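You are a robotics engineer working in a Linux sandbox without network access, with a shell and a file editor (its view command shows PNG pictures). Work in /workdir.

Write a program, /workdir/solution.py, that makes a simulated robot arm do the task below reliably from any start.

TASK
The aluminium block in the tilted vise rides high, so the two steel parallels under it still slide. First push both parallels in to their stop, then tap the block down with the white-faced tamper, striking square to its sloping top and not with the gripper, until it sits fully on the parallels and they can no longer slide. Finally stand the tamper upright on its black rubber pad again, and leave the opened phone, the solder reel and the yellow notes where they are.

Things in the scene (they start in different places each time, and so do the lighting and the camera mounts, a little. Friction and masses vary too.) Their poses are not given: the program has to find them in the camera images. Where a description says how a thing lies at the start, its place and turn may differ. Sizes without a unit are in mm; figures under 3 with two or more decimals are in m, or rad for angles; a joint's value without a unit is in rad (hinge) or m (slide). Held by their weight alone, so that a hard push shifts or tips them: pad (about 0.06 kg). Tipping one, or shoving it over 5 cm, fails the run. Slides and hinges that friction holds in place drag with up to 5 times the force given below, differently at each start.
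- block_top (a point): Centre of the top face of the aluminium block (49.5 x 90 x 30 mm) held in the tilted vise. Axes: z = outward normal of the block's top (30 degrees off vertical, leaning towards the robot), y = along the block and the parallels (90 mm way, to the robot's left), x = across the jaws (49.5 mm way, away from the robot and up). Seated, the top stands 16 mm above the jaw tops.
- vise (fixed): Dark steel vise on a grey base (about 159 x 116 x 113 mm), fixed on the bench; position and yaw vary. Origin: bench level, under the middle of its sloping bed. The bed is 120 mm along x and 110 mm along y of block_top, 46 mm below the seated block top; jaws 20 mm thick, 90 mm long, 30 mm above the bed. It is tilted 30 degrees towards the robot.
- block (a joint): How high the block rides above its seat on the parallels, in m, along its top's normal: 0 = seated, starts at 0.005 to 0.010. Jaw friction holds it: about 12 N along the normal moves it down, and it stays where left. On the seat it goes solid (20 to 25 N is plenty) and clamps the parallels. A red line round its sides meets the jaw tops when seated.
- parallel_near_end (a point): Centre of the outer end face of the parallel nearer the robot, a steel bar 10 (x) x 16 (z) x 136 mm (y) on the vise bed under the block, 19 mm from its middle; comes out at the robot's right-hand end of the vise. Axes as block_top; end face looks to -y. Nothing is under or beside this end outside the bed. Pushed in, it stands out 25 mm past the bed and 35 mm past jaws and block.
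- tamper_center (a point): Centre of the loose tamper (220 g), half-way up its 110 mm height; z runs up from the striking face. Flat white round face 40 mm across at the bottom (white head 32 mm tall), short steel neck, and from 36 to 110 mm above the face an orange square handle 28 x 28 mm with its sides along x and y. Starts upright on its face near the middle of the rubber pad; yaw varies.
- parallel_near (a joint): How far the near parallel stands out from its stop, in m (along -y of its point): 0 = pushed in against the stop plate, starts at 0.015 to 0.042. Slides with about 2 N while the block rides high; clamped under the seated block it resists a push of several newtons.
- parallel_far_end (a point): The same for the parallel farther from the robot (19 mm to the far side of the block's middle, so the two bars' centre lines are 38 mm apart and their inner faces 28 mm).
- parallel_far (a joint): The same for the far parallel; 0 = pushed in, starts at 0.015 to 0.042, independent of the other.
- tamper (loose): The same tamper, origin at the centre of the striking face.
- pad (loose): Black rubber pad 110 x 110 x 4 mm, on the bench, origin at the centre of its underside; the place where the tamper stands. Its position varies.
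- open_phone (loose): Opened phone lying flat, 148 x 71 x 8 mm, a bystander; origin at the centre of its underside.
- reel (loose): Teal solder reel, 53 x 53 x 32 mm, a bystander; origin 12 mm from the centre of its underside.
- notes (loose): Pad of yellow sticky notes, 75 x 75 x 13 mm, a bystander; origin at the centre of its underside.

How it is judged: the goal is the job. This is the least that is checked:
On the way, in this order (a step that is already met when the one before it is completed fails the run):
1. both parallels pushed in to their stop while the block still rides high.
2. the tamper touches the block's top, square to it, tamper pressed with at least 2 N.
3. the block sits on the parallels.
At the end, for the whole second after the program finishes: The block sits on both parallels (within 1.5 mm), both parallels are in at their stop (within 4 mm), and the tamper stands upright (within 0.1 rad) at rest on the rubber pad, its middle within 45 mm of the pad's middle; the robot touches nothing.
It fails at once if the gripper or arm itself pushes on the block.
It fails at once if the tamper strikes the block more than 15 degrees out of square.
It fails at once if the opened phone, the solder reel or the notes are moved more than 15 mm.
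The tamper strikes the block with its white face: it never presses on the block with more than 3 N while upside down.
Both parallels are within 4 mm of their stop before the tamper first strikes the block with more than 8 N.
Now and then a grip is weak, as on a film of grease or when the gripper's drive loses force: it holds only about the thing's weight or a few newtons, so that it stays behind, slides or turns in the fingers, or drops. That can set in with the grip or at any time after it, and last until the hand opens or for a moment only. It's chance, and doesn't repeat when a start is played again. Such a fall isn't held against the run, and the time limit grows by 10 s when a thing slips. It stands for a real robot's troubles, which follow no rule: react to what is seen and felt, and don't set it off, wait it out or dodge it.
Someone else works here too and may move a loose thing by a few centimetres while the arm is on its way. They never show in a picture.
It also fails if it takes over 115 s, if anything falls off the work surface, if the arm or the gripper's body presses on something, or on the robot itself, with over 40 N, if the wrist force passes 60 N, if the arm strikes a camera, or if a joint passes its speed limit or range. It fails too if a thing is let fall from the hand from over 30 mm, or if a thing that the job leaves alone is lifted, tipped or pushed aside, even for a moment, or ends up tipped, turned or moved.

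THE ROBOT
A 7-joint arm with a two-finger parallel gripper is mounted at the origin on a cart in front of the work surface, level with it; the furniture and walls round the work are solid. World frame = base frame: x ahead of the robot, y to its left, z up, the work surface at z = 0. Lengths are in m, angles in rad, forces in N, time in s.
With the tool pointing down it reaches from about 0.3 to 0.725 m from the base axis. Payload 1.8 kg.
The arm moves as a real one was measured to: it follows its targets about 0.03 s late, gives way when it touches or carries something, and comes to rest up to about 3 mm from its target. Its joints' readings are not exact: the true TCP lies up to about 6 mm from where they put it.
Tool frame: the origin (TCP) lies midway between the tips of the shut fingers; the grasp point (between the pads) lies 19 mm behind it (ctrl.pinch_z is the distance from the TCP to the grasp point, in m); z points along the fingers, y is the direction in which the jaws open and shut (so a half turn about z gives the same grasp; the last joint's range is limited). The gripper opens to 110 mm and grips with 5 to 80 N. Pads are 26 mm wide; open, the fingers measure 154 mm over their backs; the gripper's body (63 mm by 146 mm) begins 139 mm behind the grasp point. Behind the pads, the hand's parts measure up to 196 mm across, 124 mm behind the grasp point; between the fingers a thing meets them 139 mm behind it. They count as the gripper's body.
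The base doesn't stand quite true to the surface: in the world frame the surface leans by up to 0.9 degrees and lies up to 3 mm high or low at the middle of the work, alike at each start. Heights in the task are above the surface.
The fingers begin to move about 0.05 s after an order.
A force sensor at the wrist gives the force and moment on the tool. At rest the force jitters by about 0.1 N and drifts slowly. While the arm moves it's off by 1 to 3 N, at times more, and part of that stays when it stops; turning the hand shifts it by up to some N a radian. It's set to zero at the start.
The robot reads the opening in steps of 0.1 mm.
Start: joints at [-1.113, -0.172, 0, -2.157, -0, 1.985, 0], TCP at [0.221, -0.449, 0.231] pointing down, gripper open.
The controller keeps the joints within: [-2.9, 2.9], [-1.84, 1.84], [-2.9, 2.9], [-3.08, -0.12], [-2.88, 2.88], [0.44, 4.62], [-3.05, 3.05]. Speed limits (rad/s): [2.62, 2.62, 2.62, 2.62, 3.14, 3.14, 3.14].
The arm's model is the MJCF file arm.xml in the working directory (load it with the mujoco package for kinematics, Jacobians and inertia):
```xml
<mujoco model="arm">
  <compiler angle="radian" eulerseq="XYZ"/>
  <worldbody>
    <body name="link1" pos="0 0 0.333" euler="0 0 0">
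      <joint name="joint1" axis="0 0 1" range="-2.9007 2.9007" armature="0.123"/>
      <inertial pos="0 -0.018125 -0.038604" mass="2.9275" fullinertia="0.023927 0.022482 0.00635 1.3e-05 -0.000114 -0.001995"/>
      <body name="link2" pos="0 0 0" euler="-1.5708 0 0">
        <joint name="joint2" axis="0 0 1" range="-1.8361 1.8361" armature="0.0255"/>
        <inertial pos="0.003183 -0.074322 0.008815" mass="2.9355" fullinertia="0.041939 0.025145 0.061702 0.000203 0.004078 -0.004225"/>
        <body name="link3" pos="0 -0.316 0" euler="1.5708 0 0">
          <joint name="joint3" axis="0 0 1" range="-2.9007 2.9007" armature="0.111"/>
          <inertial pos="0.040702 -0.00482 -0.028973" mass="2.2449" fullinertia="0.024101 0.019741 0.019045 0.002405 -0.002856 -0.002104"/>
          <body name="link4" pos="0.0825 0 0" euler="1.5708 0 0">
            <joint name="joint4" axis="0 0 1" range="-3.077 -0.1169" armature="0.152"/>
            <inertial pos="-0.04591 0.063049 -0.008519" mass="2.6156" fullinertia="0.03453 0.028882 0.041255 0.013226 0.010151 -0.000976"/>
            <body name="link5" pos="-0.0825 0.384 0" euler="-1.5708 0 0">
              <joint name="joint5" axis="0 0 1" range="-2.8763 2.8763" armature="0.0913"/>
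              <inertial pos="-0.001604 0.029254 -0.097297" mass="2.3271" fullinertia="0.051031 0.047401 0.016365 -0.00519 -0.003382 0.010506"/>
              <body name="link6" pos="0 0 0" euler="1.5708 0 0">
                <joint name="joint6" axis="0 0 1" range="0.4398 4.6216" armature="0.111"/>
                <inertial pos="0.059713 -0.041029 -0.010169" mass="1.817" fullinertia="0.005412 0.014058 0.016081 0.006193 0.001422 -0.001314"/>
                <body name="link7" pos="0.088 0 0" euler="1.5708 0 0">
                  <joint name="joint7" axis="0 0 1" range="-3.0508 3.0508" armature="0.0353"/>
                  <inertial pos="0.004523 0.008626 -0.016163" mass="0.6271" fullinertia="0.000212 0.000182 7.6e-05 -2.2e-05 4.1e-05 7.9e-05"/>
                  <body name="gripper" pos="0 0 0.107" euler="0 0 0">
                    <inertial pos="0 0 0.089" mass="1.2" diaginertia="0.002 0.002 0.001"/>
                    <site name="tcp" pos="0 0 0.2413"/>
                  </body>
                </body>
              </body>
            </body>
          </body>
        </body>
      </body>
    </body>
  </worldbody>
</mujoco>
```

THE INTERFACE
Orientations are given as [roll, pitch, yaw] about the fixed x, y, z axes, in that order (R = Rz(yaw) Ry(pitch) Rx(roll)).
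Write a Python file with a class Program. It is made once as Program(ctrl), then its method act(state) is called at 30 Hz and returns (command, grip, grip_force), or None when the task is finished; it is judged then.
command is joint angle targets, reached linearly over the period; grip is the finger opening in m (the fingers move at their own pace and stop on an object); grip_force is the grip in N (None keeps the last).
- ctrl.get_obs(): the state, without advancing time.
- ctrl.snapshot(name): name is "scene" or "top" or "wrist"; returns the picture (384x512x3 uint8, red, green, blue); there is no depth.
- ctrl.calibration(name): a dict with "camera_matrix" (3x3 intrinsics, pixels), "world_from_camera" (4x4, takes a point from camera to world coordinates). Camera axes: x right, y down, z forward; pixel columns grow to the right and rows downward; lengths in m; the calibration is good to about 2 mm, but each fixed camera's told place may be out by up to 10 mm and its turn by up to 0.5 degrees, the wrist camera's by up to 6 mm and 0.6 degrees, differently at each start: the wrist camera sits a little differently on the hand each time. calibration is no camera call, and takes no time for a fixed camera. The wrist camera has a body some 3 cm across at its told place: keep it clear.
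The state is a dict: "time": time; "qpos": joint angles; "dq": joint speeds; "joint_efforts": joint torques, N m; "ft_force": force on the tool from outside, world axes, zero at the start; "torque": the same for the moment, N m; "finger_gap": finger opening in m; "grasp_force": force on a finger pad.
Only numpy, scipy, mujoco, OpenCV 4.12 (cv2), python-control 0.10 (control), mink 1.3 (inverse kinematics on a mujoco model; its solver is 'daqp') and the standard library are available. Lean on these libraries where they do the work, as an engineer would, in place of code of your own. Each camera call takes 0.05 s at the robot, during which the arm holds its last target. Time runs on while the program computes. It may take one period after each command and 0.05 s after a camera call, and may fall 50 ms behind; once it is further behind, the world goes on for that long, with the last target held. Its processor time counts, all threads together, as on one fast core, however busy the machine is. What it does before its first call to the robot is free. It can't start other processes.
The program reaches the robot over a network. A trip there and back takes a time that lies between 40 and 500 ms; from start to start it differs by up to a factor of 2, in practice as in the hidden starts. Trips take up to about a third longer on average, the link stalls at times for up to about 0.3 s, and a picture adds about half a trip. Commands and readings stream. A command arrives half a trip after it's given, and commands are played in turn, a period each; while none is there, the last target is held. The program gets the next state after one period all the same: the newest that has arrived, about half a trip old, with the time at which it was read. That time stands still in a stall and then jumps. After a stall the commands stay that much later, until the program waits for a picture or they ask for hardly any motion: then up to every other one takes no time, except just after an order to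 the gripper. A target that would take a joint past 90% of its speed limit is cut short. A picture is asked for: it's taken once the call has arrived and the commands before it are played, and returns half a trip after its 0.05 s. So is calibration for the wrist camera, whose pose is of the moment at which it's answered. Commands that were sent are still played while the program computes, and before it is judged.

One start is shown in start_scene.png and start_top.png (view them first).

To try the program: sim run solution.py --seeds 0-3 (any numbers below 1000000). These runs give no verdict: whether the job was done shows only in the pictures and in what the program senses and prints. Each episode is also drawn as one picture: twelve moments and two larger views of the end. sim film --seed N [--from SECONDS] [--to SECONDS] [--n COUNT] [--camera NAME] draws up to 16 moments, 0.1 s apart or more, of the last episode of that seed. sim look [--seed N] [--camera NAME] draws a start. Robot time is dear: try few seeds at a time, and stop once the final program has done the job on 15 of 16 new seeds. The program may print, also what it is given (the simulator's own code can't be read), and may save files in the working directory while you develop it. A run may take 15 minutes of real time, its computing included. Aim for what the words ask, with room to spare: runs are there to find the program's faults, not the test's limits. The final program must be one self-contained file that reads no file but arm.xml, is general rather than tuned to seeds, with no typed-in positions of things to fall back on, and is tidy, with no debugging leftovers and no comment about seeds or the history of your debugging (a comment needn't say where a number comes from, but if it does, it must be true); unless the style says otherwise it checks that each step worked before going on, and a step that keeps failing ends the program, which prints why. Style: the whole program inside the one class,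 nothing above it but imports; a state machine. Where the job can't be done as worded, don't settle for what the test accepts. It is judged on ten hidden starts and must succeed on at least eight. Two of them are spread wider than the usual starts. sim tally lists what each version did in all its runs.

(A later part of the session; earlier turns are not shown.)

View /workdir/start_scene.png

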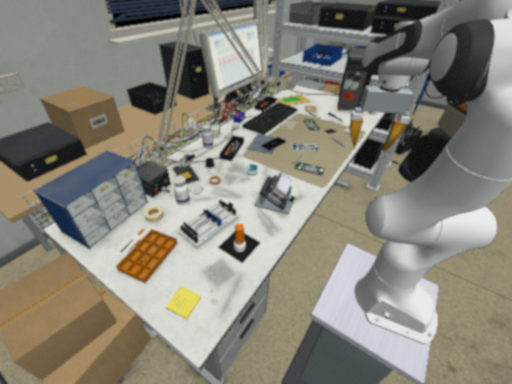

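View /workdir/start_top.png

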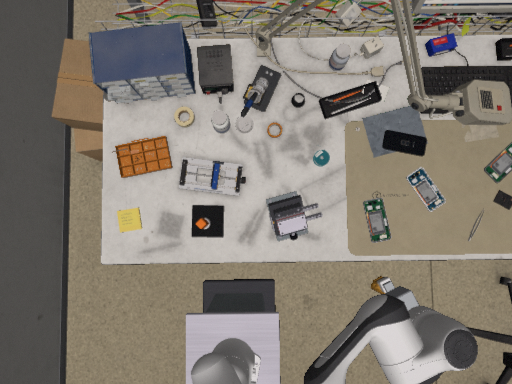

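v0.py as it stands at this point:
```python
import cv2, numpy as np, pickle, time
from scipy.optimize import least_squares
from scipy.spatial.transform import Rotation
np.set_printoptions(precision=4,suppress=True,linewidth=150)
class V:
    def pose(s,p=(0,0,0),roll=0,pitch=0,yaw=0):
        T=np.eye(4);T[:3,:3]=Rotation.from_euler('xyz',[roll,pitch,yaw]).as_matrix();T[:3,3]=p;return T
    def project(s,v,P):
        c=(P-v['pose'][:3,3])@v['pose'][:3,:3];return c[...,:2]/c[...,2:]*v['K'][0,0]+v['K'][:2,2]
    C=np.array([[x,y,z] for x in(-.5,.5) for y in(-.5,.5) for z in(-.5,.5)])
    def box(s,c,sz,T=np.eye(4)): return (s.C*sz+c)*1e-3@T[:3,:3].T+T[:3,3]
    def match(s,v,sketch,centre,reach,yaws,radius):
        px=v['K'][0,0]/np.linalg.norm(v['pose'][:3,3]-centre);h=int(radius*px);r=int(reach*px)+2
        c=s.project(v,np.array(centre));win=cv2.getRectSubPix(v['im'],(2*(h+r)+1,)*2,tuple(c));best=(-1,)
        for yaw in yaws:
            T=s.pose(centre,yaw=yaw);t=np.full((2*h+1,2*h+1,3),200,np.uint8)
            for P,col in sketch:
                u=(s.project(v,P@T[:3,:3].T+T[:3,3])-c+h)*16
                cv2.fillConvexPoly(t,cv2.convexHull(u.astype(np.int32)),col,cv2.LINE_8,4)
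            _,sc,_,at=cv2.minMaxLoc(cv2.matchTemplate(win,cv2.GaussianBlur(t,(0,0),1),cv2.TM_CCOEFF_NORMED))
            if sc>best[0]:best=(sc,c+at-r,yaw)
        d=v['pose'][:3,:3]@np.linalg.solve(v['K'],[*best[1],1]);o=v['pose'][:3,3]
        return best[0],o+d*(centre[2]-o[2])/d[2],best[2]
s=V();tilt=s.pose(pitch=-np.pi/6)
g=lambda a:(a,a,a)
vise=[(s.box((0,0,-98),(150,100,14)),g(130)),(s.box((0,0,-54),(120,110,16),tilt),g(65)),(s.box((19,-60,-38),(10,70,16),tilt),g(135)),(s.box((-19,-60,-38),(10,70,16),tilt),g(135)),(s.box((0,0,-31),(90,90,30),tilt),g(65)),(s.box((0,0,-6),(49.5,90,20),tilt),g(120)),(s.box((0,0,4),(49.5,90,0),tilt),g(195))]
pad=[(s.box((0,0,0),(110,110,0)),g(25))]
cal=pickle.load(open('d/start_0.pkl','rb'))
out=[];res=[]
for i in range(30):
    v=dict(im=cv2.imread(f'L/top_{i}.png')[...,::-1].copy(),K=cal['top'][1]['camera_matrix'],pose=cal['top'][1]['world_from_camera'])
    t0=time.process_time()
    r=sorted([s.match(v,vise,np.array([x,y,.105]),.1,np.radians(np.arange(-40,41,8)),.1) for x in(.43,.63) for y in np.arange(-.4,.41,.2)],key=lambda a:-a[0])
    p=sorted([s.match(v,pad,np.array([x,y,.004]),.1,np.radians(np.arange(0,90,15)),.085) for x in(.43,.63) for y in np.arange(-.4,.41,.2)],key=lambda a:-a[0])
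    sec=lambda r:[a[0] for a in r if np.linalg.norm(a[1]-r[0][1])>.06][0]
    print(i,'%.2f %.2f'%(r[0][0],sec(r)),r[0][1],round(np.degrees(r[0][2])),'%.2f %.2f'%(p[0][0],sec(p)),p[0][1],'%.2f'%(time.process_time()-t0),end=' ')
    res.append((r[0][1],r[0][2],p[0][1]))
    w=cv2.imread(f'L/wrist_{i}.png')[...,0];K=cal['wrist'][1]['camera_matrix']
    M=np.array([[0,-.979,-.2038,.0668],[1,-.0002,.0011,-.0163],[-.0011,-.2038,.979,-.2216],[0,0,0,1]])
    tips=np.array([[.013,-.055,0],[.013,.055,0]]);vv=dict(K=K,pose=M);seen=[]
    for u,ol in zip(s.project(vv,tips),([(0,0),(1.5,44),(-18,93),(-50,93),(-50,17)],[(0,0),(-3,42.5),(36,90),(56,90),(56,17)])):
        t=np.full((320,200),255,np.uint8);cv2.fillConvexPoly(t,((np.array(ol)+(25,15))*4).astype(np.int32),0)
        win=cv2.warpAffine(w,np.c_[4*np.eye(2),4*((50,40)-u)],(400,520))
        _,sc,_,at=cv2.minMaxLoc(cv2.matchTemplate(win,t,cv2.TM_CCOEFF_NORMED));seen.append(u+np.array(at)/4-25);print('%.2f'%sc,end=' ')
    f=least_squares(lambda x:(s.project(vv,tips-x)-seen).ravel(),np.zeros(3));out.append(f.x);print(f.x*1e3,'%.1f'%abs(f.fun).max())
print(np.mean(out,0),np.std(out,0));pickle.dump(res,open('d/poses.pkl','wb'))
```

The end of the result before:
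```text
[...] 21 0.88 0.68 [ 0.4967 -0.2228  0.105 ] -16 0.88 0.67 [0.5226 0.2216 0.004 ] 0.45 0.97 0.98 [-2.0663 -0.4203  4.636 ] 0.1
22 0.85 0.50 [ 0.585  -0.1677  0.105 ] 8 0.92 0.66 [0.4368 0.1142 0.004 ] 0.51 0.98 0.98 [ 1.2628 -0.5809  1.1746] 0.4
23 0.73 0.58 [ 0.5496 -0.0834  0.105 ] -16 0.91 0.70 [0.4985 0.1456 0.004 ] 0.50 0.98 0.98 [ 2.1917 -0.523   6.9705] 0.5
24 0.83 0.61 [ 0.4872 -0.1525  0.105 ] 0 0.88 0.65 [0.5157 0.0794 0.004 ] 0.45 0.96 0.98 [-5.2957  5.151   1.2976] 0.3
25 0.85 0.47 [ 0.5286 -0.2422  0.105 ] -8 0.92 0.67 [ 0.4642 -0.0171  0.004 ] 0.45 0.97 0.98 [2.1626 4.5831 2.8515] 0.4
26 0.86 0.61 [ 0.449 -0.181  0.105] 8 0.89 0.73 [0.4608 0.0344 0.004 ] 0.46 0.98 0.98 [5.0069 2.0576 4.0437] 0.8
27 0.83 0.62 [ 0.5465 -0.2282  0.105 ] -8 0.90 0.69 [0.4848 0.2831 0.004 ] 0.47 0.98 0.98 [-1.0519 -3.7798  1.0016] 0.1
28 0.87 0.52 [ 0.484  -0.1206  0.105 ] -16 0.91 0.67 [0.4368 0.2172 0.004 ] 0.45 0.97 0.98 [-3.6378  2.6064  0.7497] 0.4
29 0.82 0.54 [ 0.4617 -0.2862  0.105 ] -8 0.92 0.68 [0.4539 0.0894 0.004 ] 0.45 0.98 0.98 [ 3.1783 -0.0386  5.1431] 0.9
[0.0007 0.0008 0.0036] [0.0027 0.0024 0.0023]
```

```bash
cd /workdir; cat > k0.py <<'E'
import numpy as np,mujoco,mink,time
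from scipy.spatial.transform import Rotation as Rot,Slerp
np.set_printoptions(precision=2,suppress=True,linewidth=170)
m=mujoco.MjModel.from_xml_path('arm.xml');m.jnt_range[:]+=[.08,-.08];cfg=mink.Configuration(m)
task=mink.FrameTask('tcp','site',1.0,0.4);post=mink.PostureTask(m,np.array([0,0,1,1.5,1,0,0.])*3e-3,gain=.1);post.set_target(np.array([0,0,0,-2.,0,2,0]));lim=[mink.ConfigurationLimit(m)]
def ik(q,p,R):
    cfg.update(q);task.set_target(mink.SE3.from_rotation_and_translation(mink.SO3.from_matrix(R),p))
    for _ in range(3): cfg.integrate_inplace(mink.solve_ik(cfg,[task,post],1.0,'daqp',1e-5,limits=lim),1.0)
    return cfg.q.copy(),np.linalg.norm(task.compute_error(cfg))
def path(q,p,R):
    cfg.update(q);p0=cfg.data.site_xpos[0].copy();sl=Slerp([0,1],Rot.from_matrix([cfg.data.site_xmat[0].reshape(3,3),R]));Q=[q];E=0
    for u in np.linspace(0,1,16)[1:]:
        q,e=ik(q,p0+(p-p0)*u,sl(u).as_matrix());Q.append(q);E=max(E,e)
    return q,E,abs(np.diff(Q,axis=0)).max()*15
D=np.diag([1.,-1,-1])
for x,y in((.62,-.25),(.5,-.2),(.45,-.11),(.42,-.2),(.42,-.08),(.4,-.05)):
  for yaw in(-28,-12,0,12,28):
    q=np.array([0,-.17,0,-2.157,0,1.985,0]);V=Rot.from_euler('xyz',[0,-30,yaw],degrees=True).as_matrix();c=np.array([x,y,.105])
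    t=time.process_time();q,e,s=path(q,c+V[:,2]*.07,V@D);t=time.process_time()-t;q2,e2,s2=path(q,c+V[:,2]*.03,V@D)
    print(x,y,yaw,q,'%.4f %.1f'%(e,s),q2,'%.4f %.2f'%(e2,s2),cfg.data.xpos[6],'%.3f'%t)
E
python k0.py
```

```text
0.62 -0.25 -28 [-0.37 -0.05 -0.01 -2.45 -0.24  2.91  0.33] 0.0000 1.0 [-0.37  0.07 -0.02 -2.41 -0.3   2.99  0.38] 0.0000 0.12 [ 0.38 -0.16  0.39] 0.006
0.62 -0.25 -12 [-0.25 -0.05 -0.15 -2.44  0.35  2.89 -0.51] 0.0000 1.5 [-0.37  0.07 -0.   -2.39  0.46  2.96 -0.59] 0.0000 0.15 [ 0.38 -0.15  0.4 ] 0.005
0.62 -0.25 0 [-0.26 -0.02 -0.19 -2.36  0.61  2.76 -0.97] 0.0000 1.9 [-0.42  0.09  0.01 -2.32  0.7   2.82 -1.04] 0.0000 0.24 [ 0.39 -0.17  0.41] 0.005
0.62 -0.25 12 [-0.33  0.03 -0.19 -2.27  0.7   2.59 -1.28] 0.0000 1.8 [-0.52  0.13  0.03 -2.23  0.75  2.66 -1.32] 0.0000 0.31 [ 0.4  -0.21  0.42] 0.005
0.62 -0.25 28 [-0.46  0.13 -0.15 -2.09  0.71  2.35 -1.57] 0.0000 1.9 [-0.65  0.21  0.09 -2.09  0.71  2.44 -1.57] 0.0000 0.37 [ 0.41 -0.26  0.43] 0.005
0.5 -0.2 -28 [-0.42 -0.45  0.05 -2.86 -0.18  2.92  0.29] 0.0000 1.1 [-0.53 -0.29  0.15 -2.83 -0.19  3.05  0.3 ] 0.0000 0.16 [ 0.26 -0.1   0.39] 0.005
0.5 -0.2 -12 [-0.23 -0.46 -0.21 -2.85  0.11  2.91 -0.34] 0.0000 1.0 [-0.14 -0.3  -0.26 -2.82  0.24  3.04 -0.44] 0.0000 0.16 [ 0.26 -0.11  0.39] 0.005
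0.5 -0.2 0 [-0.14 -0.44 -0.36 -2.79  0.3   2.82 -0.77] 0.0000 1.4 [-0.03 -0.3  -0.41 -2.75  0.51  2.93 -0.93] 0.0000 0.26 [ 0.27 -0.13  0.41] 0.005
0.5 -0.2 12 [-0.13 -0.39 -0.44 -2.69  0.46  2.68 -1.16] 0.0000 1.8 [-0.14 -0.25 -0.37 -2.66  0.7   2.75 -1.33] 0.0000 0.25 [ 0.28 -0.16  0.42] 0.006
0.5 -0.2 28 [-0.22 -0.25 -0.43 -2.52  0.59  2.44 -1.57] 0.0000 2.0 [-0.38 -0.14 -0.22 -2.51  0.76  2.49 -1.68] 0.0000 0.29 [ 0.3  -0.21  0.44] 0.005
0.45 -0.11 -28 [ 0.23 -0.8  -0.47 -2.97 -0.96  2.56  1.03] 0.0016 11.7 [-0.22 -0.55 -0.04 -3.   -0.65  2.91  0.84] 0.0001 0.85 [ 0.21 -0.05  0.4 ] 0.006
0.45 -0.11 -12 [ 0.28 -0.93 -0.74 -3.   -1.02  2.57  0.62] 0.0002 8.2 [ 0.08 -0.6  -0.56 -3.   -0.87  2.92  0.54] 0.0001 0.36 [ 0.19 -0.1   0.39] 0.005
0.45 -0.11 0 [-0.73 -0.81  0.5  -2.97  0.98  2.55 -1.03] 0.0018 11.7 [-0.28 -0.55  0.07 -3.    0.67  2.91 -0.83] 0.0001 0.88 [ 0.21 -0.04  0.4 ] 0.005
0.45 -0.11 12 [-0.14 -0.72 -0.34 -2.98  0.21  2.7  -0.82] 0.0000 1.3 [-0.03 -0.55 -0.37 -2.97  0.36  2.86 -0.92] 0.0000 0.17 [ 0.21 -0.09  0.41] 0.005
0.45 -0.11 28 [-0.12 -0.6  -0.44 -2.83  0.35  2.54 -1.28] 0.0000 1.7 [-0.08 -0.46 -0.4  -2.83  0.55  2.65 -1.42] 0.0000 0.23 [ 0.23 -0.13  0.43] 0.005
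0.42 -0.2 -28 [ 0.03 -0.87 -0.64 -3.   -0.98  2.6   0.72] 0.0001 7.4 [-0.21 -0.57 -0.42 -3.   -0.82  2.93  0.63] 0.0001 0.34 [ 0.17 -0.13  0.4 ] 0.005
0.42 -0.2 -12 [-0.85 -0.78  0.41 -2.98  0.9   2.61 -0.97] 0.0006 9.5 [-0.46 -0.54  0.03 -3.    0.63  2.93 -0.8 ] 0.0001 0.76 [ 0.2  -0.09  0.4 ] 0.005
0.42 -0.2 0 [-0.32 -0.72 -0.37 -2.97  0.17  2.71 -0.79] 0.0000 1.3 [-0.22 -0.55 -0.38 -2.96  0.34  2.87 -0.91] 0.0000 0.22 [ 0.18 -0.13  0.41] 0.005
0.42 -0.2 12 [-0.29 -0.64 -0.46 -2.87  0.27  2.6  -1.13] 0.0000 1.7 [-0.24 -0.49 -0.42 -2.86  0.49  2.72 -1.28] 0.0000 0.26 [ 0.2  -0.16  0.42] 0.005
0.42 -0.2 28 [-0.28 -0.48 -0.52 -2.7   0.4   2.4  -1.54] 0.0000 2.0 [-0.39 -0.34 -0.34 -2.7   0.63  2.47 -1.7 ] 0.0000 0.29 [ 0.22 -0.21  0.44] 0.005
0.42 -0.08 -28 [ 0.94 -1.47 -0.93 -3.   -1.43  1.71  1.36] 0.0006 9.0 [ 0.67 -1.   -0.88 -3.   -1.4   2.24  1.35] 0.0003 0.90 [ 0.2  -0.06  0.42] 0.005
0.42 -0.08 -12 [ 0.88 -1.76 -1.06 -3.   -1.49  1.62  0.92] 0.0197 11.2 [ 1.28 -0.31 -1.63 -2.65 -2.79  3.57  2.74] 0.8583 23.54 [ 0.32 -0.12  0.34] 0.005
0.42 -0.08 0 [-1.42 -1.74  1.05 -3.    1.55  1.49 -1.22] 0.0336 10.9 [-1.13 -1.1   1.04 -3.    1.47  2.19 -1.24] 0.0547 7.24 [ 0.21 -0.01  0.41] 0.005
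0.42 -0.08 12 [-0.95 -1.01  0.6  -3.    1.13  2.2  -1.37] 0.0018 11.7 [-0.75 -0.75  0.52 -3.    1.15  2.51 -1.38] 0.0001 0.42 [ 0.2  -0.04  0.42] 0.006
0.42 -0.08 28 [-0.15 -0.77 -0.41 -2.95  0.26  2.51 -1.17] 0.0000 1.6 [-0.09 -0.62 -0.38 -2.96  0.43  2.66 -1.29] 0.0000 0.22 [ 0.19 -0.1   0.42] 0.005
0.4 -0.05 -28 [ 1.28 -1.75 -0.96 -3.   -1.5   1.3   1.51] 0.0241 12.2 [ 1.9   0.92 -2.22 -2.78 -2.05  3.85  2.5 ] 0.6242 29.68 [ 0.26 -0.04  0.47] 0.005
0.4 -0.05 -12 [ 1.01 -1.76 -0.97 -3.   -1.43  1.54  1.03] 0.0456 9.1 [-0.97 -0.61  0.55 -2.81 -2.2   3.66  2.17] 0.3780 27.77 [ 0.24 -0.09  0.46] 0.005
0.4 -0.05 0 [-1.3  -1.76  0.96 -3.    1.44  1.5  -1.1 ] 0.0432 9.2 [-2.11  0.82  2.35 -2.86  1.92  3.88 -1.97] 0.7482 30.88 [0.24 0.03 0.45] 0.005
0.4 -0.05 12 [-1.5  -1.76  0.94 -3.    1.49  1.32 -1.45] 0.0190 15.2 [-2.1   0.97  2.21 -2.8   1.97  3.91 -2.38] 0.3953 24.72 [ 0.26 -0.02  0.46] 0.005
0.4 -0.05 28 [-0.66 -0.87  0.21 -3.    0.82  2.27 -1.49] 0.0000 5.0 [-0.65 -0.73  0.31 -3.    0.99  2.4  -1.59] 0.0001 0.26 [ 0.19 -0.06  0.43] 0.005
```

```bash
cd /workdir; cat > solution.py <<'E'
import itertools
from types import SimpleNamespace

import cv2
import mink
import mujoco
import numpy as np
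from scipy.interpolate import CubicSpline
from scipy.optimize import least_squares
from scipy.spatial.transform import Rotation, Slerp


class Program:
    """Pushes the parallels in, taps the block down on them and puts the tamper back.

    A state machine: each state is a generator that yields once per control period
    and returns the next state. Poses are 4x4 matrices; units are m, rad, N and s.
    """

    PERIOD = 1 / 30
    OPEN = 0.11
    DOWN = np.diag([1.0, -1.0, -1.0, 1.0])
    CUBE = np.array(list(itertools.product((-0.5, 0.5), repeat=3)))

    # The vise frame is block_top with the block seated.
    VISE_TILT = np.radians(30)
    VISE_HEIGHT = 0.105
    BLOCK_HOLES = np.array([[x, y, 0.0] for x in (-0.01775, 0.01775) for y in (-0.037, 0.037)])
    JAW_SCREWS = np.array([[0.03485, y, -0.0155] for y in (-0.032, 0.032)])
    BAR_X = (-0.019, 0.019)
    BAR_TOP = -0.030
    BAR_END = -0.080
    BAR_HOLES_Y = (-0.072, -0.060)

    # The tamper frame has its origin in the striking face and z up the handle.
    PAD_TOP = 0.004
    GRIP_HEIGHT = 0.062
    GRIP_LEAN = np.radians(15)

    def __init__(self, ctrl):
        cv2.setNumThreads(1)
        self.ctrl = ctrl
        model = mujoco.MjModel.from_xml_path("arm.xml")
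        model.jnt_range[:] += (0.08, -0.08)
        self.arm = mink.Configuration(model)
        self.limits = [mink.ConfigurationLimit(model)]
        self.tool_task = mink.FrameTask("tcp", "site", 1.0, 0.4)
        self.posture_task = mink.PostureTask(model, [0, 0, 0.003, 0.004, 0.002, 0, 0], gain=0.05)
        self.posture_task.set_target(np.array([0, 0, 0, -2.0, 0, 2.0, 0]))
        self.obs = self.q = None
        self.grip, self.grip_force = self.OPEN, 80.0
        self.tries = {}
        self.failure = None
        self.seated = False
        self.routine = self.survey()

    def act(self, state):
        self.obs = state
        if self.q is None:
            self.q = np.array(state["qpos"])
        while self.routine is not None:
            try:
                next(self.routine)
                return self.q.copy(), self.grip, self.grip_force
            except StopIteration as end:
                self.log("->", end.value and end.value.__name__)  #DBG
                self.routine = end.value() if end.value else None
        return None

    # ------------------------------------------------------------------ states

    def survey(self):
        """Find the vise and the pad from above, and calibrate the wrist camera."""
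        told = self.ctrl.calibration("wrist")
        self.wrist_matrix = told["camera_matrix"]
        self.mount = np.linalg.inv(self.tool_pose(self.obs["qpos"])) @ told["world_from_camera"]
        self.calibrate_mount((yield from self.look("wrist", 0)))
        top = yield from self.look("top", 0)
        vise_score, vise = self.search_bench(top, self.vise_sketch(), self.VISE_HEIGHT, range(-42, 43, 7), 0.1)
        pad_score, self.pad = self.search_bench(top, self.pad_sketch(), self.PAD_TOP, range(0, 90, 15), 0.085)
        self.log(vise_score, vise[:3, 3], pad_score, self.pad[:3, 3])  #DBG
        self.vise = vise @ self.pose(pitch=-self.VISE_TILT)
        self.tamper = self.pad.copy()
        return self.inspect_parallels

    def inspect_parallels(self):
        if not (yield from self.measure_vise()):
            return self.retry(self.inspect_parallels, 3, "the wrist camera cannot make out the vise")
        if max(self.standouts) < 0.0015:
            return self.find_tamper
        return self.retry(self.push_parallels, 3, "the parallels do not go in to their stop")

    def push_parallels(self):
        self.grip = 0.0
        inward = self.vise[:3, 1]
        for x, standout in zip(self.BAR_X, self.standouts):
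            if standout < 0.0015:
                continue
            end = self.apply(self.vise, (x, self.BAR_END, self.BAR_TOP))
            home = self.pose(end - (0, 0, 0.016) - 0.008 * inward, yaw=self.yaw_of(self.vise)) @ self.DOWN
            start = self.shift(home, -(standout + 0.014) * inward)
            yield from self.move(self.shift(start, (0, 0, 0.05)))
            yield from self.move(start)
            yield from self.hold(0.6)
            self.log("push", self.tool_pose(self.q)[:3, 3])  #DBG
            hit = yield from self.feel([(self.shift(home, -0.008 * inward), 0.025), (self.shift(home, 0.012 * inward), 0.005)], inward, 16)
            self.log("hit", hit)  #DBG
            yield from self.move(self.shift(home, -0.012 * inward))
            yield from self.move(self.shift(home, -0.02 * inward + (0, 0, 0.07)))
        self.grip = self.OPEN
        return self.inspect_parallels

    def find_tamper(self):
        spot = self.tamper[:3, 3]
        bearing = np.arctan2(spot[1], spot[0])
        yield from self.move(self.viewpoint(spot + (0, 0, 0.07), bearing, 150, 0.33))
        view = yield from self.look()
        error, tamper = self.fit_handle(view, lambda p: self.pose((p[0], p[1], p[3]), yaw=p[2]),
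                                        [(spot[0], spot[1], yaw, 0.004) for yaw in (0, 0.5, 1.0)])
        self.log(error, tamper[:3, 3], self.yaw_of(tamper))  #DBG
        yaw = bearing + (self.yaw_of(tamper) - bearing + np.pi / 4) % (np.pi / 2) - np.pi / 4
        self.tamper = self.pose((*tamper[:2, 3], self.PAD_TOP), yaw=yaw)
        return self.grasp

    def grasp(self):
        goal = self.tamper @ self.pose((0, 0, self.GRIP_HEIGHT), pitch=self.GRIP_LEAN) @ self.DOWN @ self.pose((0, 0, self.ctrl.pinch_z))
        yield from self.move(goal @ self.pose((0, 0, -0.09)))
        view = yield from self.look()
        error, tamper = self.fit_handle(view, lambda p: self.pose((p[0], p[1], p[3]), yaw=p[2]), [(*self.tamper[:2, 3], self.yaw_of(self.tamper), 0.004)])
        self.log(error, tamper[:3, 3], self.yaw_of(tamper))  #DBG
        yield from self.move(goal)
        view = yield from self.look()
        error, tamper = self.fit_handle(view, lambda p: self.pose((p[0], p[1], p[3]), yaw=p[2]), [(*self.tamper[:2, 3], self.yaw_of(self.tamper), 0.004)])
        self.log(error, tamper[:3, 3], self.yaw_of(tamper))  #DBG
        self.grip = 0.0
        yield from self.hold(1.5)
        self.held = np.linalg.inv(goal) @ self.tamper
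        yield from self.check_hold()
        yield from self.move(self.shift(goal, (0, 0, 0.14)))
        yield from self.check_hold()
        return self.tap

    def check_hold(self):
        view = yield from self.look()
        error, tamper = self.fit_handle(view, lambda p: view.tool @ self.held @ self.pose((p[0], p[3], p[1]), pitch=p[2]), [(0, 0, 0, 0)])
        d = np.linalg.inv(view.tool @ self.held) @ tamper
        self.log("held", error, d[:3, 3], d[0, 2], self.obs["finger_gap"], self.obs["grasp_force"], self.obs["ft_force"])  #DBG

    def tap(self):
        at = lambda h: self.vise @ self.pose((0, 0, h)) @ np.linalg.inv(self.held)
        yield from self.move(at(0.05))
        yield from self.move(at(self.rise + 0.008))
        yield from self.check_hold()
        hit = yield from self.feel([(at(-0.02), 0.004)], -self.vise[:3, 2], 38)
        self.log("hit", hit)  #DBG
        yield from self.move(at(0.04))
        yield from self.check_hold()
        yield from self.measure_vise()
        return self.put_back

    def put_back(self):
        goal = self.tamper @ np.linalg.inv(self.held)
        yield from self.move(self.shift(goal, (0, 0, 0.14)))
        yield from self.check_hold()
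        yield from self.move(self.shift(goal, (0, 0, 0.012)))
        yield from self.check_hold()
        yield from self.feel([(self.shift(goal, (0, 0, -0.01)), 0.006)], np.array([0, 0, -1]), 4)
        self.grip = self.OPEN
        yield from self.hold(1)
        yield from self.move(self.shift(goal, (0, 0, 0.14)))
        return None

    def retry(self, state, limit, reason):
        self.tries[reason] = self.tries.get(reason, 0) + 1
        if self.tries[reason] <= limit:
            return state
        print("Giving up:", reason)
        return None

    # ---------------------------------------------------------------- geometry

    @staticmethod
    def pose(position=(0, 0, 0), roll=0.0, pitch=0.0, yaw=0.0):
        result = np.eye(4)
        result[:3, :3] = Rotation.from_euler("xyz", (roll, pitch, yaw)).as_matrix()
        result[:3, 3] = position
        return result

    @staticmethod
    def shift(pose, offset):
        result = pose.copy()
        result[:3, 3] += offset
        return result

    @staticmethod
    def apply(pose, points):
        return np.asarray(points) @ pose[:3, :3].T + pose[:3, 3]

    @staticmethod
    def yaw_of(pose):
        """Heading of a frame whose y axis is about level."""
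        return np.arctan2(-pose[0, 1], pose[1, 1])

    def tool_pose(self, q):
        self.arm.update(q)
        return self.arm.get_transform_frame_to_world("tcp", "site").as_matrix()

    # ------------------------------------------------------------------ motion

    def plan(self, goal, q):
        """Joint waypoints that take the tool from q to goal along a straight line."""
        start = self.tool_pose(q)
        turns = Rotation.from_matrix([start[:3, :3], goal[:3, :3]])
        offset = goal[:3, 3] - start[:3, 3]
        count = 2 + int(np.linalg.norm(offset) / 0.03 + (turns[0].inv() * turns[1]).magnitude() / 0.15)
        shares = np.linspace(0, 1, count + 1)[1:]
        path = [q]
        for share, turn in zip(shares, Slerp((0, 1), turns)(shares).as_matrix()):
            self.tool_task.set_target(mink.SE3.from_rotation_and_translation(
                mink.SO3.from_matrix(turn), start[:3, 3] + share * offset))
            tasks = [self.tool_task, self.posture_task] if count > 4 else [self.tool_task]
            for _ in range(3):
                step = mink.solve_ik(self.arm, tasks, 1.0, "daqp", 1e-5, limits=self.limits)
                self.arm.integrate_inplace(step, 1.0)
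            path.append(self.arm.q.copy())
        return np.array(path)

    def move(self, goal, speed=0.3):
        """Move the tool smoothly to goal along a straight line."""
        distance = np.linalg.norm(goal[:3, 3] - self.tool_pose(self.q)[:3, 3])
        path = self.plan(goal, self.q)
        sweep = np.abs(np.diff(path, axis=0)).max() * (len(path) - 1)
        duration = max(distance / speed, 2.4 * np.sqrt(distance), sweep / 0.8, np.sqrt(sweep), 0.2)
        spline = CubicSpline(np.linspace(0, 1, len(path)), path)
        for t in np.linspace(0, 1, int(duration / self.PERIOD) + 2)[1:]:
            self.q = spline(t ** 3 * (10 - 15 * t + 6 * t * t))
            yield

    def feel(self, legs, direction, limit):
        zero = self.obs["ft_force"]
        for goal, speed in legs:
            distance = np.linalg.norm(goal[:3, 3] - self.tool_pose(self.q)[:3, 3])
            path = self.plan(goal, self.q)
            spline = CubicSpline(np.linspace(0, 1, len(path)), path)
            for t in np.linspace(0, 1, int(distance / speed / self.PERIOD) + 2)[1:]:
                if (zero - self.obs["ft_force"]) @ direction > limit:
                    return True
                self.q = spline(t)
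                yield
        return False

    def hold(self, duration):
        for _ in range(round(duration / self.PERIOD)):
            yield

    # ------------------------------------------------------------------ vision

    def look(self, camera="wrist", settle=0.15):
        """Take a picture once the arm has come to rest."""
        yield from self.hold(settle)
        image = self.ctrl.snapshot(camera)
        self.obs = self.ctrl.get_obs()
        tool = self.tool_pose(self.obs["qpos"])
        if camera == "wrist":
            return SimpleNamespace(image=image, matrix=self.wrist_matrix, pose=tool @ self.mount, tool=tool)
        told = self.ctrl.calibration(camera)
        return SimpleNamespace(image=image, matrix=told["camera_matrix"], pose=told["world_from_camera"], tool=tool)

    def viewpoint(self, point, yaw, row, distance):
        """Downward tool pose that shows point in the given row of the wrist picture."""
        ray = np.linalg.solve(self.wrist_matrix, (250, row, 1))
        tool = self.pose(point, yaw=yaw) @ self.DOWN
        return tool @ self.pose(-self.apply(self.mount, distance * ray))

    @staticmethod
    def project(view, points):
        local = (points - view.pose[:3, 3]) @ view.pose[:3, :3]
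        return (local @ view.matrix.T)[..., :2] / local[..., 2:]

    @staticmethod
    def back_project(view, pixel, height):
        ray = view.pose[:3, :3] @ np.linalg.solve(view.matrix, (*pixel, 1))
        return view.pose[:3, 3] + ray * (height - view.pose[2, 3]) / ray[2]

    def calibrate_mount(self, view):
        """Correct the wrist camera's place on the hand from where it sees the open fingertips."""
        tips = np.array([[0.0125, -0.0558, 0], [0.0125, 0.0558, 0]])
        outlines = ([(0, 0), (1.5, 44), (-18, 93), (-50, 93), (-50, 17)],
                    [(0, 0), (-3, 42.5), (36, 90), (56, 90), (56, 17)])
        in_hand = SimpleNamespace(matrix=view.matrix, pose=self.mount)
        blue, zoom, seen = view.image[..., 2].copy(), 4, []
        for pixel, outline in zip(self.project(in_hand, tips), outlines):
            template = np.full((80 * zoom, 50 * zoom), 255, np.uint8)
            cv2.fillConvexPoly(template, (np.add(outline, (25, 15)) * zoom).astype(np.int32), 0)
            window = cv2.warpAffine(blue, zoom * np.c_[np.eye(2), (50, 40) - pixel], (100 * zoom, 130 * zoom))
            _, score, _, corner = cv2.minMaxLoc(cv2.matchTemplate(window, template, cv2.TM_CCOEFF_NORMED))
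            seen.append(pixel + np.divide(corner, zoom) - 25)
        fit = least_squares(lambda offset: (self.project(in_hand, tips - offset) - seen).ravel(), np.zeros(3))
        self.log("mount", fit.x, score)  #DBG
        if np.abs(fit.fun).max() < 3 and np.linalg.norm(fit.x) < 0.012:
            self.mount = self.shift(self.mount, fit.x)

    def vise_sketch(self):
        """Boxes and their grey levels, back to front, about the block's top in level axes."""
        tilt = self.pose(pitch=-self.VISE_TILT)
        tilted = [((0, 0, -54), (120, 110, 16), 65),
                  ((19, -60, -38), (10, 70, 16), 135),
                  ((-19, -60, -38), (10, 70, 16), 135),
                  ((0, 0, -31), (90, 90, 30), 65),
                  ((0, 0, -6), (49.5, 90, 20), 120),
                  ((0, 0, 4), (49.5, 90, 0), 195)]
        base = (self.CUBE * (150, 100, 14) + (0, 0, -98)) / 1000
        return [(base, 130)] + [(self.apply(tilt, (self.CUBE * size + centre) / 1000), grey)
                                for centre, size, grey in tilted]

    def pad_sketch(self):
        return [(self.CUBE * (0.11, 0.11, 0), 25)]

    def match(self, view, sketch, centre, reach, yaws, radius):
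        """Best score and pose of a sketch of the given radius within reach of centre."""
        scale = view.matrix[0, 0] / np.linalg.norm(view.pose[:3, 3] - centre)
        half, slack = int(radius * scale), int(reach * scale) + 2
        pixel = self.project(view, centre)
        window = cv2.getRectSubPix(cv2.cvtColor(view.image, cv2.COLOR_RGB2GRAY), (2 * (half + slack) + 1,) * 2, tuple(pixel))
        results = []
        for yaw in yaws:
            template = np.full((2 * half + 1,) * 2, 200, np.uint8)
            placed = self.pose(centre, yaw=yaw)
            for corners, grey in sketch:
                outline = (self.project(view, self.apply(placed, corners)) - pixel + half) * 16
                cv2.fillConvexPoly(template, cv2.convexHull(outline.astype(np.int32)), grey, shift=4)
            scores = cv2.matchTemplate(window, cv2.GaussianBlur(template, (0, 0), 1), cv2.TM_CCOEFF_NORMED)
            _, score, _, corner = cv2.minMaxLoc(scores)
            results.append((score, yaw, corner))
        score, yaw, corner = max(results)
        return score, self.pose(self.back_project(view, pixel + corner - slack, centre[2]), yaw=yaw)

    def search_bench(self, view, sketch, height, degrees, radius):
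        """Match a sketch tile by tile over the part of the bench that the arm reaches."""
        return max((self.match(view, sketch, np.array((x, y, height)), 0.1, np.radians(degrees), radius)
                    for x in (0.43, 0.63) for y in np.linspace(-0.4, 0.4, 5)), key=lambda found: found[0])

    @staticmethod
    def find_spots(image, sign):
        """Sub-pixel centres of small round spots, bright for sign 1 and dark for sign -1."""
        grey = np.log(image.mean(axis=2, dtype=np.float32) + 60)
        smooth = sign * cv2.GaussianBlur(grey, (0, 0), 2.6 if sign < 0 else 3.6)
        dx, dy, dxx, dxy, dyy = (cv2.Sobel(smooth, -1, *order, scale=scale) for order, scale in (
            ((1, 0), 1 / 8), ((0, 1), 1 / 8), ((2, 0), 1 / 4), ((1, 1), 1 / 4), ((0, 2), 1 / 4)))
        roundness = -(dxx + dyy) / 2 - np.hypot((dxx - dyy) / 2, dxy)
        peaks = (roundness == cv2.dilate(roundness, np.ones((7, 7)))) & (roundness > 0.0015)
        offsets = np.mgrid[-4:5, -4:5][::-1]
        spots = []
        for row, col in np.argwhere(peaks[4:-4, 4:-4]) + 4:
            weights = np.maximum(roundness[row - 4:row + 5, col - 4:col + 5] - 0.3 * roundness[row, col], 0)
            spots.append((col, row) + (offsets * weights).sum(axis=(1, 2)) / weights.sum())
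        return np.array(spots or [(-1e3, -1e3)])

    @staticmethod
    def nearest(spots, pixels):
        """The spot nearest to each pixel, and how far away it is."""
        gaps = np.linalg.norm(pixels[..., None, :] - spots, axis=-1)
        return spots[gaps.argmin(axis=-1)], gaps.min(axis=-1)

    def measure_vise(self):
        yield from self.move(self.viewpoint(self.apply(self.vise, (0, -0.02, 0)), self.yaw_of(self.vise), 105, 0.3))
        return self.fit_vise((yield from self.look()))

    def fit_vise(self, view):
        """Update the vise's pose, the block's rise and the bars' standouts from their holes and screws."""
        yaws = self.yaw_of(self.vise) + np.radians(range(-12, 13, 3))
        score, level = self.match(view, self.vise_sketch(), self.vise[:3, 3], 0.04, yaws, 0.075)
        rough = level @ self.pose(pitch=-self.VISE_TILT)
        dark, bright = self.find_spots(view.image, -1), self.find_spots(view.image, 1)

        def locate(spots, points):
            """Slide the points' pattern on to the spots that it fits best."""
            pixels = self.project(view, self.apply(rough, points))
            slides = spots - pixels[0]
            found, gaps = self.nearest(spots, pixels + slides[:, None])
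            return found[(gaps.sum(axis=1) + 0.3 * np.linalg.norm(slides, axis=1)).argmin()]

        def bar_holes(x, standout):
            return np.array([(x, y - standout, self.BAR_TOP) for y in self.BAR_HOLES_Y])

        def placed(p):
            return self.pose(p[:3], p[3], p[4] - self.VISE_TILT, p[5])

        def residuals(p):
            points = np.vstack([self.BLOCK_HOLES + (0, 0, p[6]), self.JAW_SCREWS, *map(bar_holes, self.BAR_X, p[7:])])
            misses = self.project(view, self.apply(placed(p), points)) - seen
            return np.r_[misses.ravel(), 25 * p[3:5]]

        seen = np.vstack([locate(dark, self.BLOCK_HOLES + (0, 0, 0.004)), locate(bright, self.JAW_SCREWS)])
        guess = least_squares(residuals, np.r_[rough[:3, 3], 0, 0, self.yaw_of(rough), 0.004], method="lm").x
        standouts = np.arange(-0.004, 0.06, 0.001)
        for x in self.BAR_X:
            holes = self.apply(placed(guess), [bar_holes(x, standout) for standout in standouts])
            found, gaps = self.nearest(dark, self.project(view, holes))
            best = gaps.sum(axis=1).argmin()
            seen, guess = np.vstack([seen, found[best]]), np.r_[guess, standouts[best]]
        fit = least_squares(residuals, guess, method="lm")
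        self.log("vise %.2f" % score, fit.x[:3], np.degrees(fit.x[3:6]), "mm", fit.x[6:] * 1e3, "res %.2f" % np.abs(fit.fun).max())  #DBG
        self.res = fit.fun  #DBG
        if np.abs(fit.fun).max() > 1.5:
            return False
        self.vise, self.rise, self.standouts = placed(fit.x), fit.x[6], fit.x[7:]
        return True

    @staticmethod
    def orange(image):
        """Mask of the handle's colour, which is redder than the fingers'."""
        hsv = cv2.cvtColor(cv2.GaussianBlur(image, (0, 0), 1.0), cv2.COLOR_RGB2HSV)
        return cv2.morphologyEx(cv2.inRange(hsv, (4, 105, 35), (14, 255, 255)), cv2.MORPH_OPEN, np.ones((3, 3)))

    def fit_handle(self, view, pose_of, guesses):
        rounding = 0.004
        corners = self.CUBE * (np.array((0.028, 0.028, 0.074)) - 2 * rounding) + (0, 0, 0.073)
        angles = np.linspace(0, 2 * np.pi, 36, endpoint=False)
        directions = np.array([np.cos(angles), np.sin(angles)])

        def residuals(p, extents):
            points = self.apply(pose_of(p), corners)
            depth = (points.mean(axis=0) - view.pose[:3, 3]) @ view.pose[:3, 2]
            return ((self.project(view, points) @ directions).max(axis=0) - extents) * depth / view.matrix[0, 0] + rounding

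        mask = cv2.morphologyEx(self.orange(view.image), cv2.MORPH_CLOSE, np.ones((7, 7)))
        best = (np.inf, np.eye(4))
        for contour in cv2.findContours(mask, cv2.RETR_EXTERNAL, cv2.CHAIN_APPROX_SIMPLE)[0]:
            if cv2.contourArea(contour) < 700:
                continue
            extents = (contour[:, 0] @ directions).max(axis=0)
            for guess in guesses:
                fit = least_squares(residuals, guess, args=(extents,), method="lm", max_nfev=100)
                error = np.sqrt(np.mean(fit.fun ** 2))
                if error < best[0]:
                    best = (error, pose_of(fit.x))
        return best
E
cat > harness.py <<'E'

import pickle, time as _t
Base = Program
class Program(Base):
    def __init__(s, c):
        np.set_printoptions(precision=4, suppress=True, linewidth=200)
        s.views=[]; s.trace=[]; s.marks=[]; s.tag=str(int(_t.time()*1000)%10**8); super().__init__(c); print('tag', s.tag)
    def log(s,*a):
        print('%.1f'%s.obs['time'],*[round(float(x),4) if isinstance(x,float) else x for x in a]); s.marks.append((len(s.trace),a))
    def look(s,*a,**k):
        v=yield from super().look(*a,**k); v.t=s.obs['time']; v.state=s.routine.__name__; v.vise=getattr(s,'vise',None); v.held=getattr(s,'held',None); v.tamper=getattr(s,'tamper',None); v.pad=getattr(s,'pad',None); s.views.append(v); return v
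    def dump(s): pickle.dump((s.views,s.trace,s.marks,getattr(s,'vise',None)),open('d/r%s.pkl'%s.tag,'wb'))
    def act(s, st):
        try: r=super().act(st)
        except Exception: s.dump(); raise
        s.trace.append((st,s.q.copy(),s.grip))
        if r is None or len(s.trace)%300==0: s.dump()
        return r
E
cat > go.sh <<'E'
#!/bin/bash
# usage: go.sh seeds [extra harness]
cat ${SRC:-work.py} harness.py $2 > dev.py; sim run dev.py --seeds $1 > last.log
awk '/^seed [0-9]+:/{s=$2; sub(":","",s)} /tag /{system("mv d/r"$2".pkl d/s"s".pkl")}' last.log; cat last.log; cat last.log >> all.log
E
chmod +x go.sh; mv solution.py work.py
cat > t1.py <<'E'
from work import *
import pickle,time
np.set_printoptions(precision=4, suppress=True, linewidth=200)
Program.log=lambda s,*a:print(*a)
o,l=pickle.load(open('d/p1.pkl','rb'));p=Program(None)
V=[SimpleNamespace(image=x[0],matrix=x[1]['camera_matrix'],pose=x[1]['world_from_camera']) for x in o]
p.vise=p.pose((.49,-.21,.105),0,-p.VISE_TILT,-.2);t=time.time();print(p.fit_vise(V[2]),time.time()-t,p.res)
for v in V[7:]:
    t=time.time();e,T=p.fit_handle(v,lambda a:p.pose((a[0],a[1],a[3]),yaw=a[2]),[(.48,.28,y,.004) for y in (0,.5,1)]);print(e,T[:3,3],p.yaw_of(T),time.time()-t)
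ref=pickle.load(open('d/poses.pkl','rb'))
for i in range(30):
    V[0].image=cv2.imread(f'L/top_{i}.png')[...,::-1].copy()
    a=p.search_bench(V[0], p.vise_sketch(), .105, range(-42, 43, 7), 0.1);b=p.search_bench(V[0], p.pad_sketch(), .004, range(0,90,15), 0.085)
    print('%.2f %.3f %.2f %.3f'%(a[0],np.linalg.norm(a[1][:3,3]-ref[i][0]),b[0],np.linalg.norm(b[1][:3,3]-ref[i][2])),end=' | ')
E
python t1.py
```

```text
vise 0.85 [ 0.4888 -0.2013  0.1106] [  0.1054   0.6736 -16.5314] mm [ 9.9775 31.7272 25.3814] res 0.29
True 0.056755781173706055 [ 0.0179  0.0115 -0.1346 -0.1468  0.0785  0.1185 -0.0794 -0.028  -0.0228  0.2201  0.1328  0.0606 -0.0533  0.0301  0.053   0.0112 -0.0254 -0.1754  0.0278 -0.1259  0.046   0.2939]
0.00026580624462809084 [0.4715 0.2928 0.022 ] 0.3149078634312473 0.00794076919555664
0.0006995894321155085 [ 0.4797  0.2966 -0.0066] 0.4244766408028627 0.020503520965576172
0.91 0.000 0.90 0.000 | 0.82 0.005 0.95 0.000 | 0.89 0.000 0.90 0.000 | 0.81 0.000 0.93 0.000 | 0.89 0.003 0.93 0.000 | 0.86 0.000 0.88 0.000 | 0.90 0.000 0.89 0.000 | 0.83 0.003 0.91 0.000 | 0.89 0.003 0.93 0.000 | 0.75 0.000 0.91 0.000 | 0.88 0.003 0.92 0.000 | 0.84 0.000 0.93 0.000 | 0.87 0.003 0.90 0.000 | 0.88 0.000 0.93 0.000 | 0.88 0.000 0.93 0.000 | 0.89 0.000 0.92 0.000 | 0.90 0.000 0.92 0.000 | 0.90 0.005 0.92 0.000 | 0.79 0.000 0.91 0.000 | 0.88 0.000 0.92 0.000 | 0.78 0.000 0.90 0.000 | 0.88 0.000 0.88 0.000 | 0.86 0.000 0.92 0.000 | 0.74 0.003 0.91 0.000 | 0.83 0.000 0.88 0.000 | 0.86 0.000 0.93 0.000 | 0.86 0.003 0.89 0.000 | 0.83 0.000 0.91 0.000 | 0.87 0.000 0.92 0.000 | 0.83 0.003 0.93 0.000 |
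```

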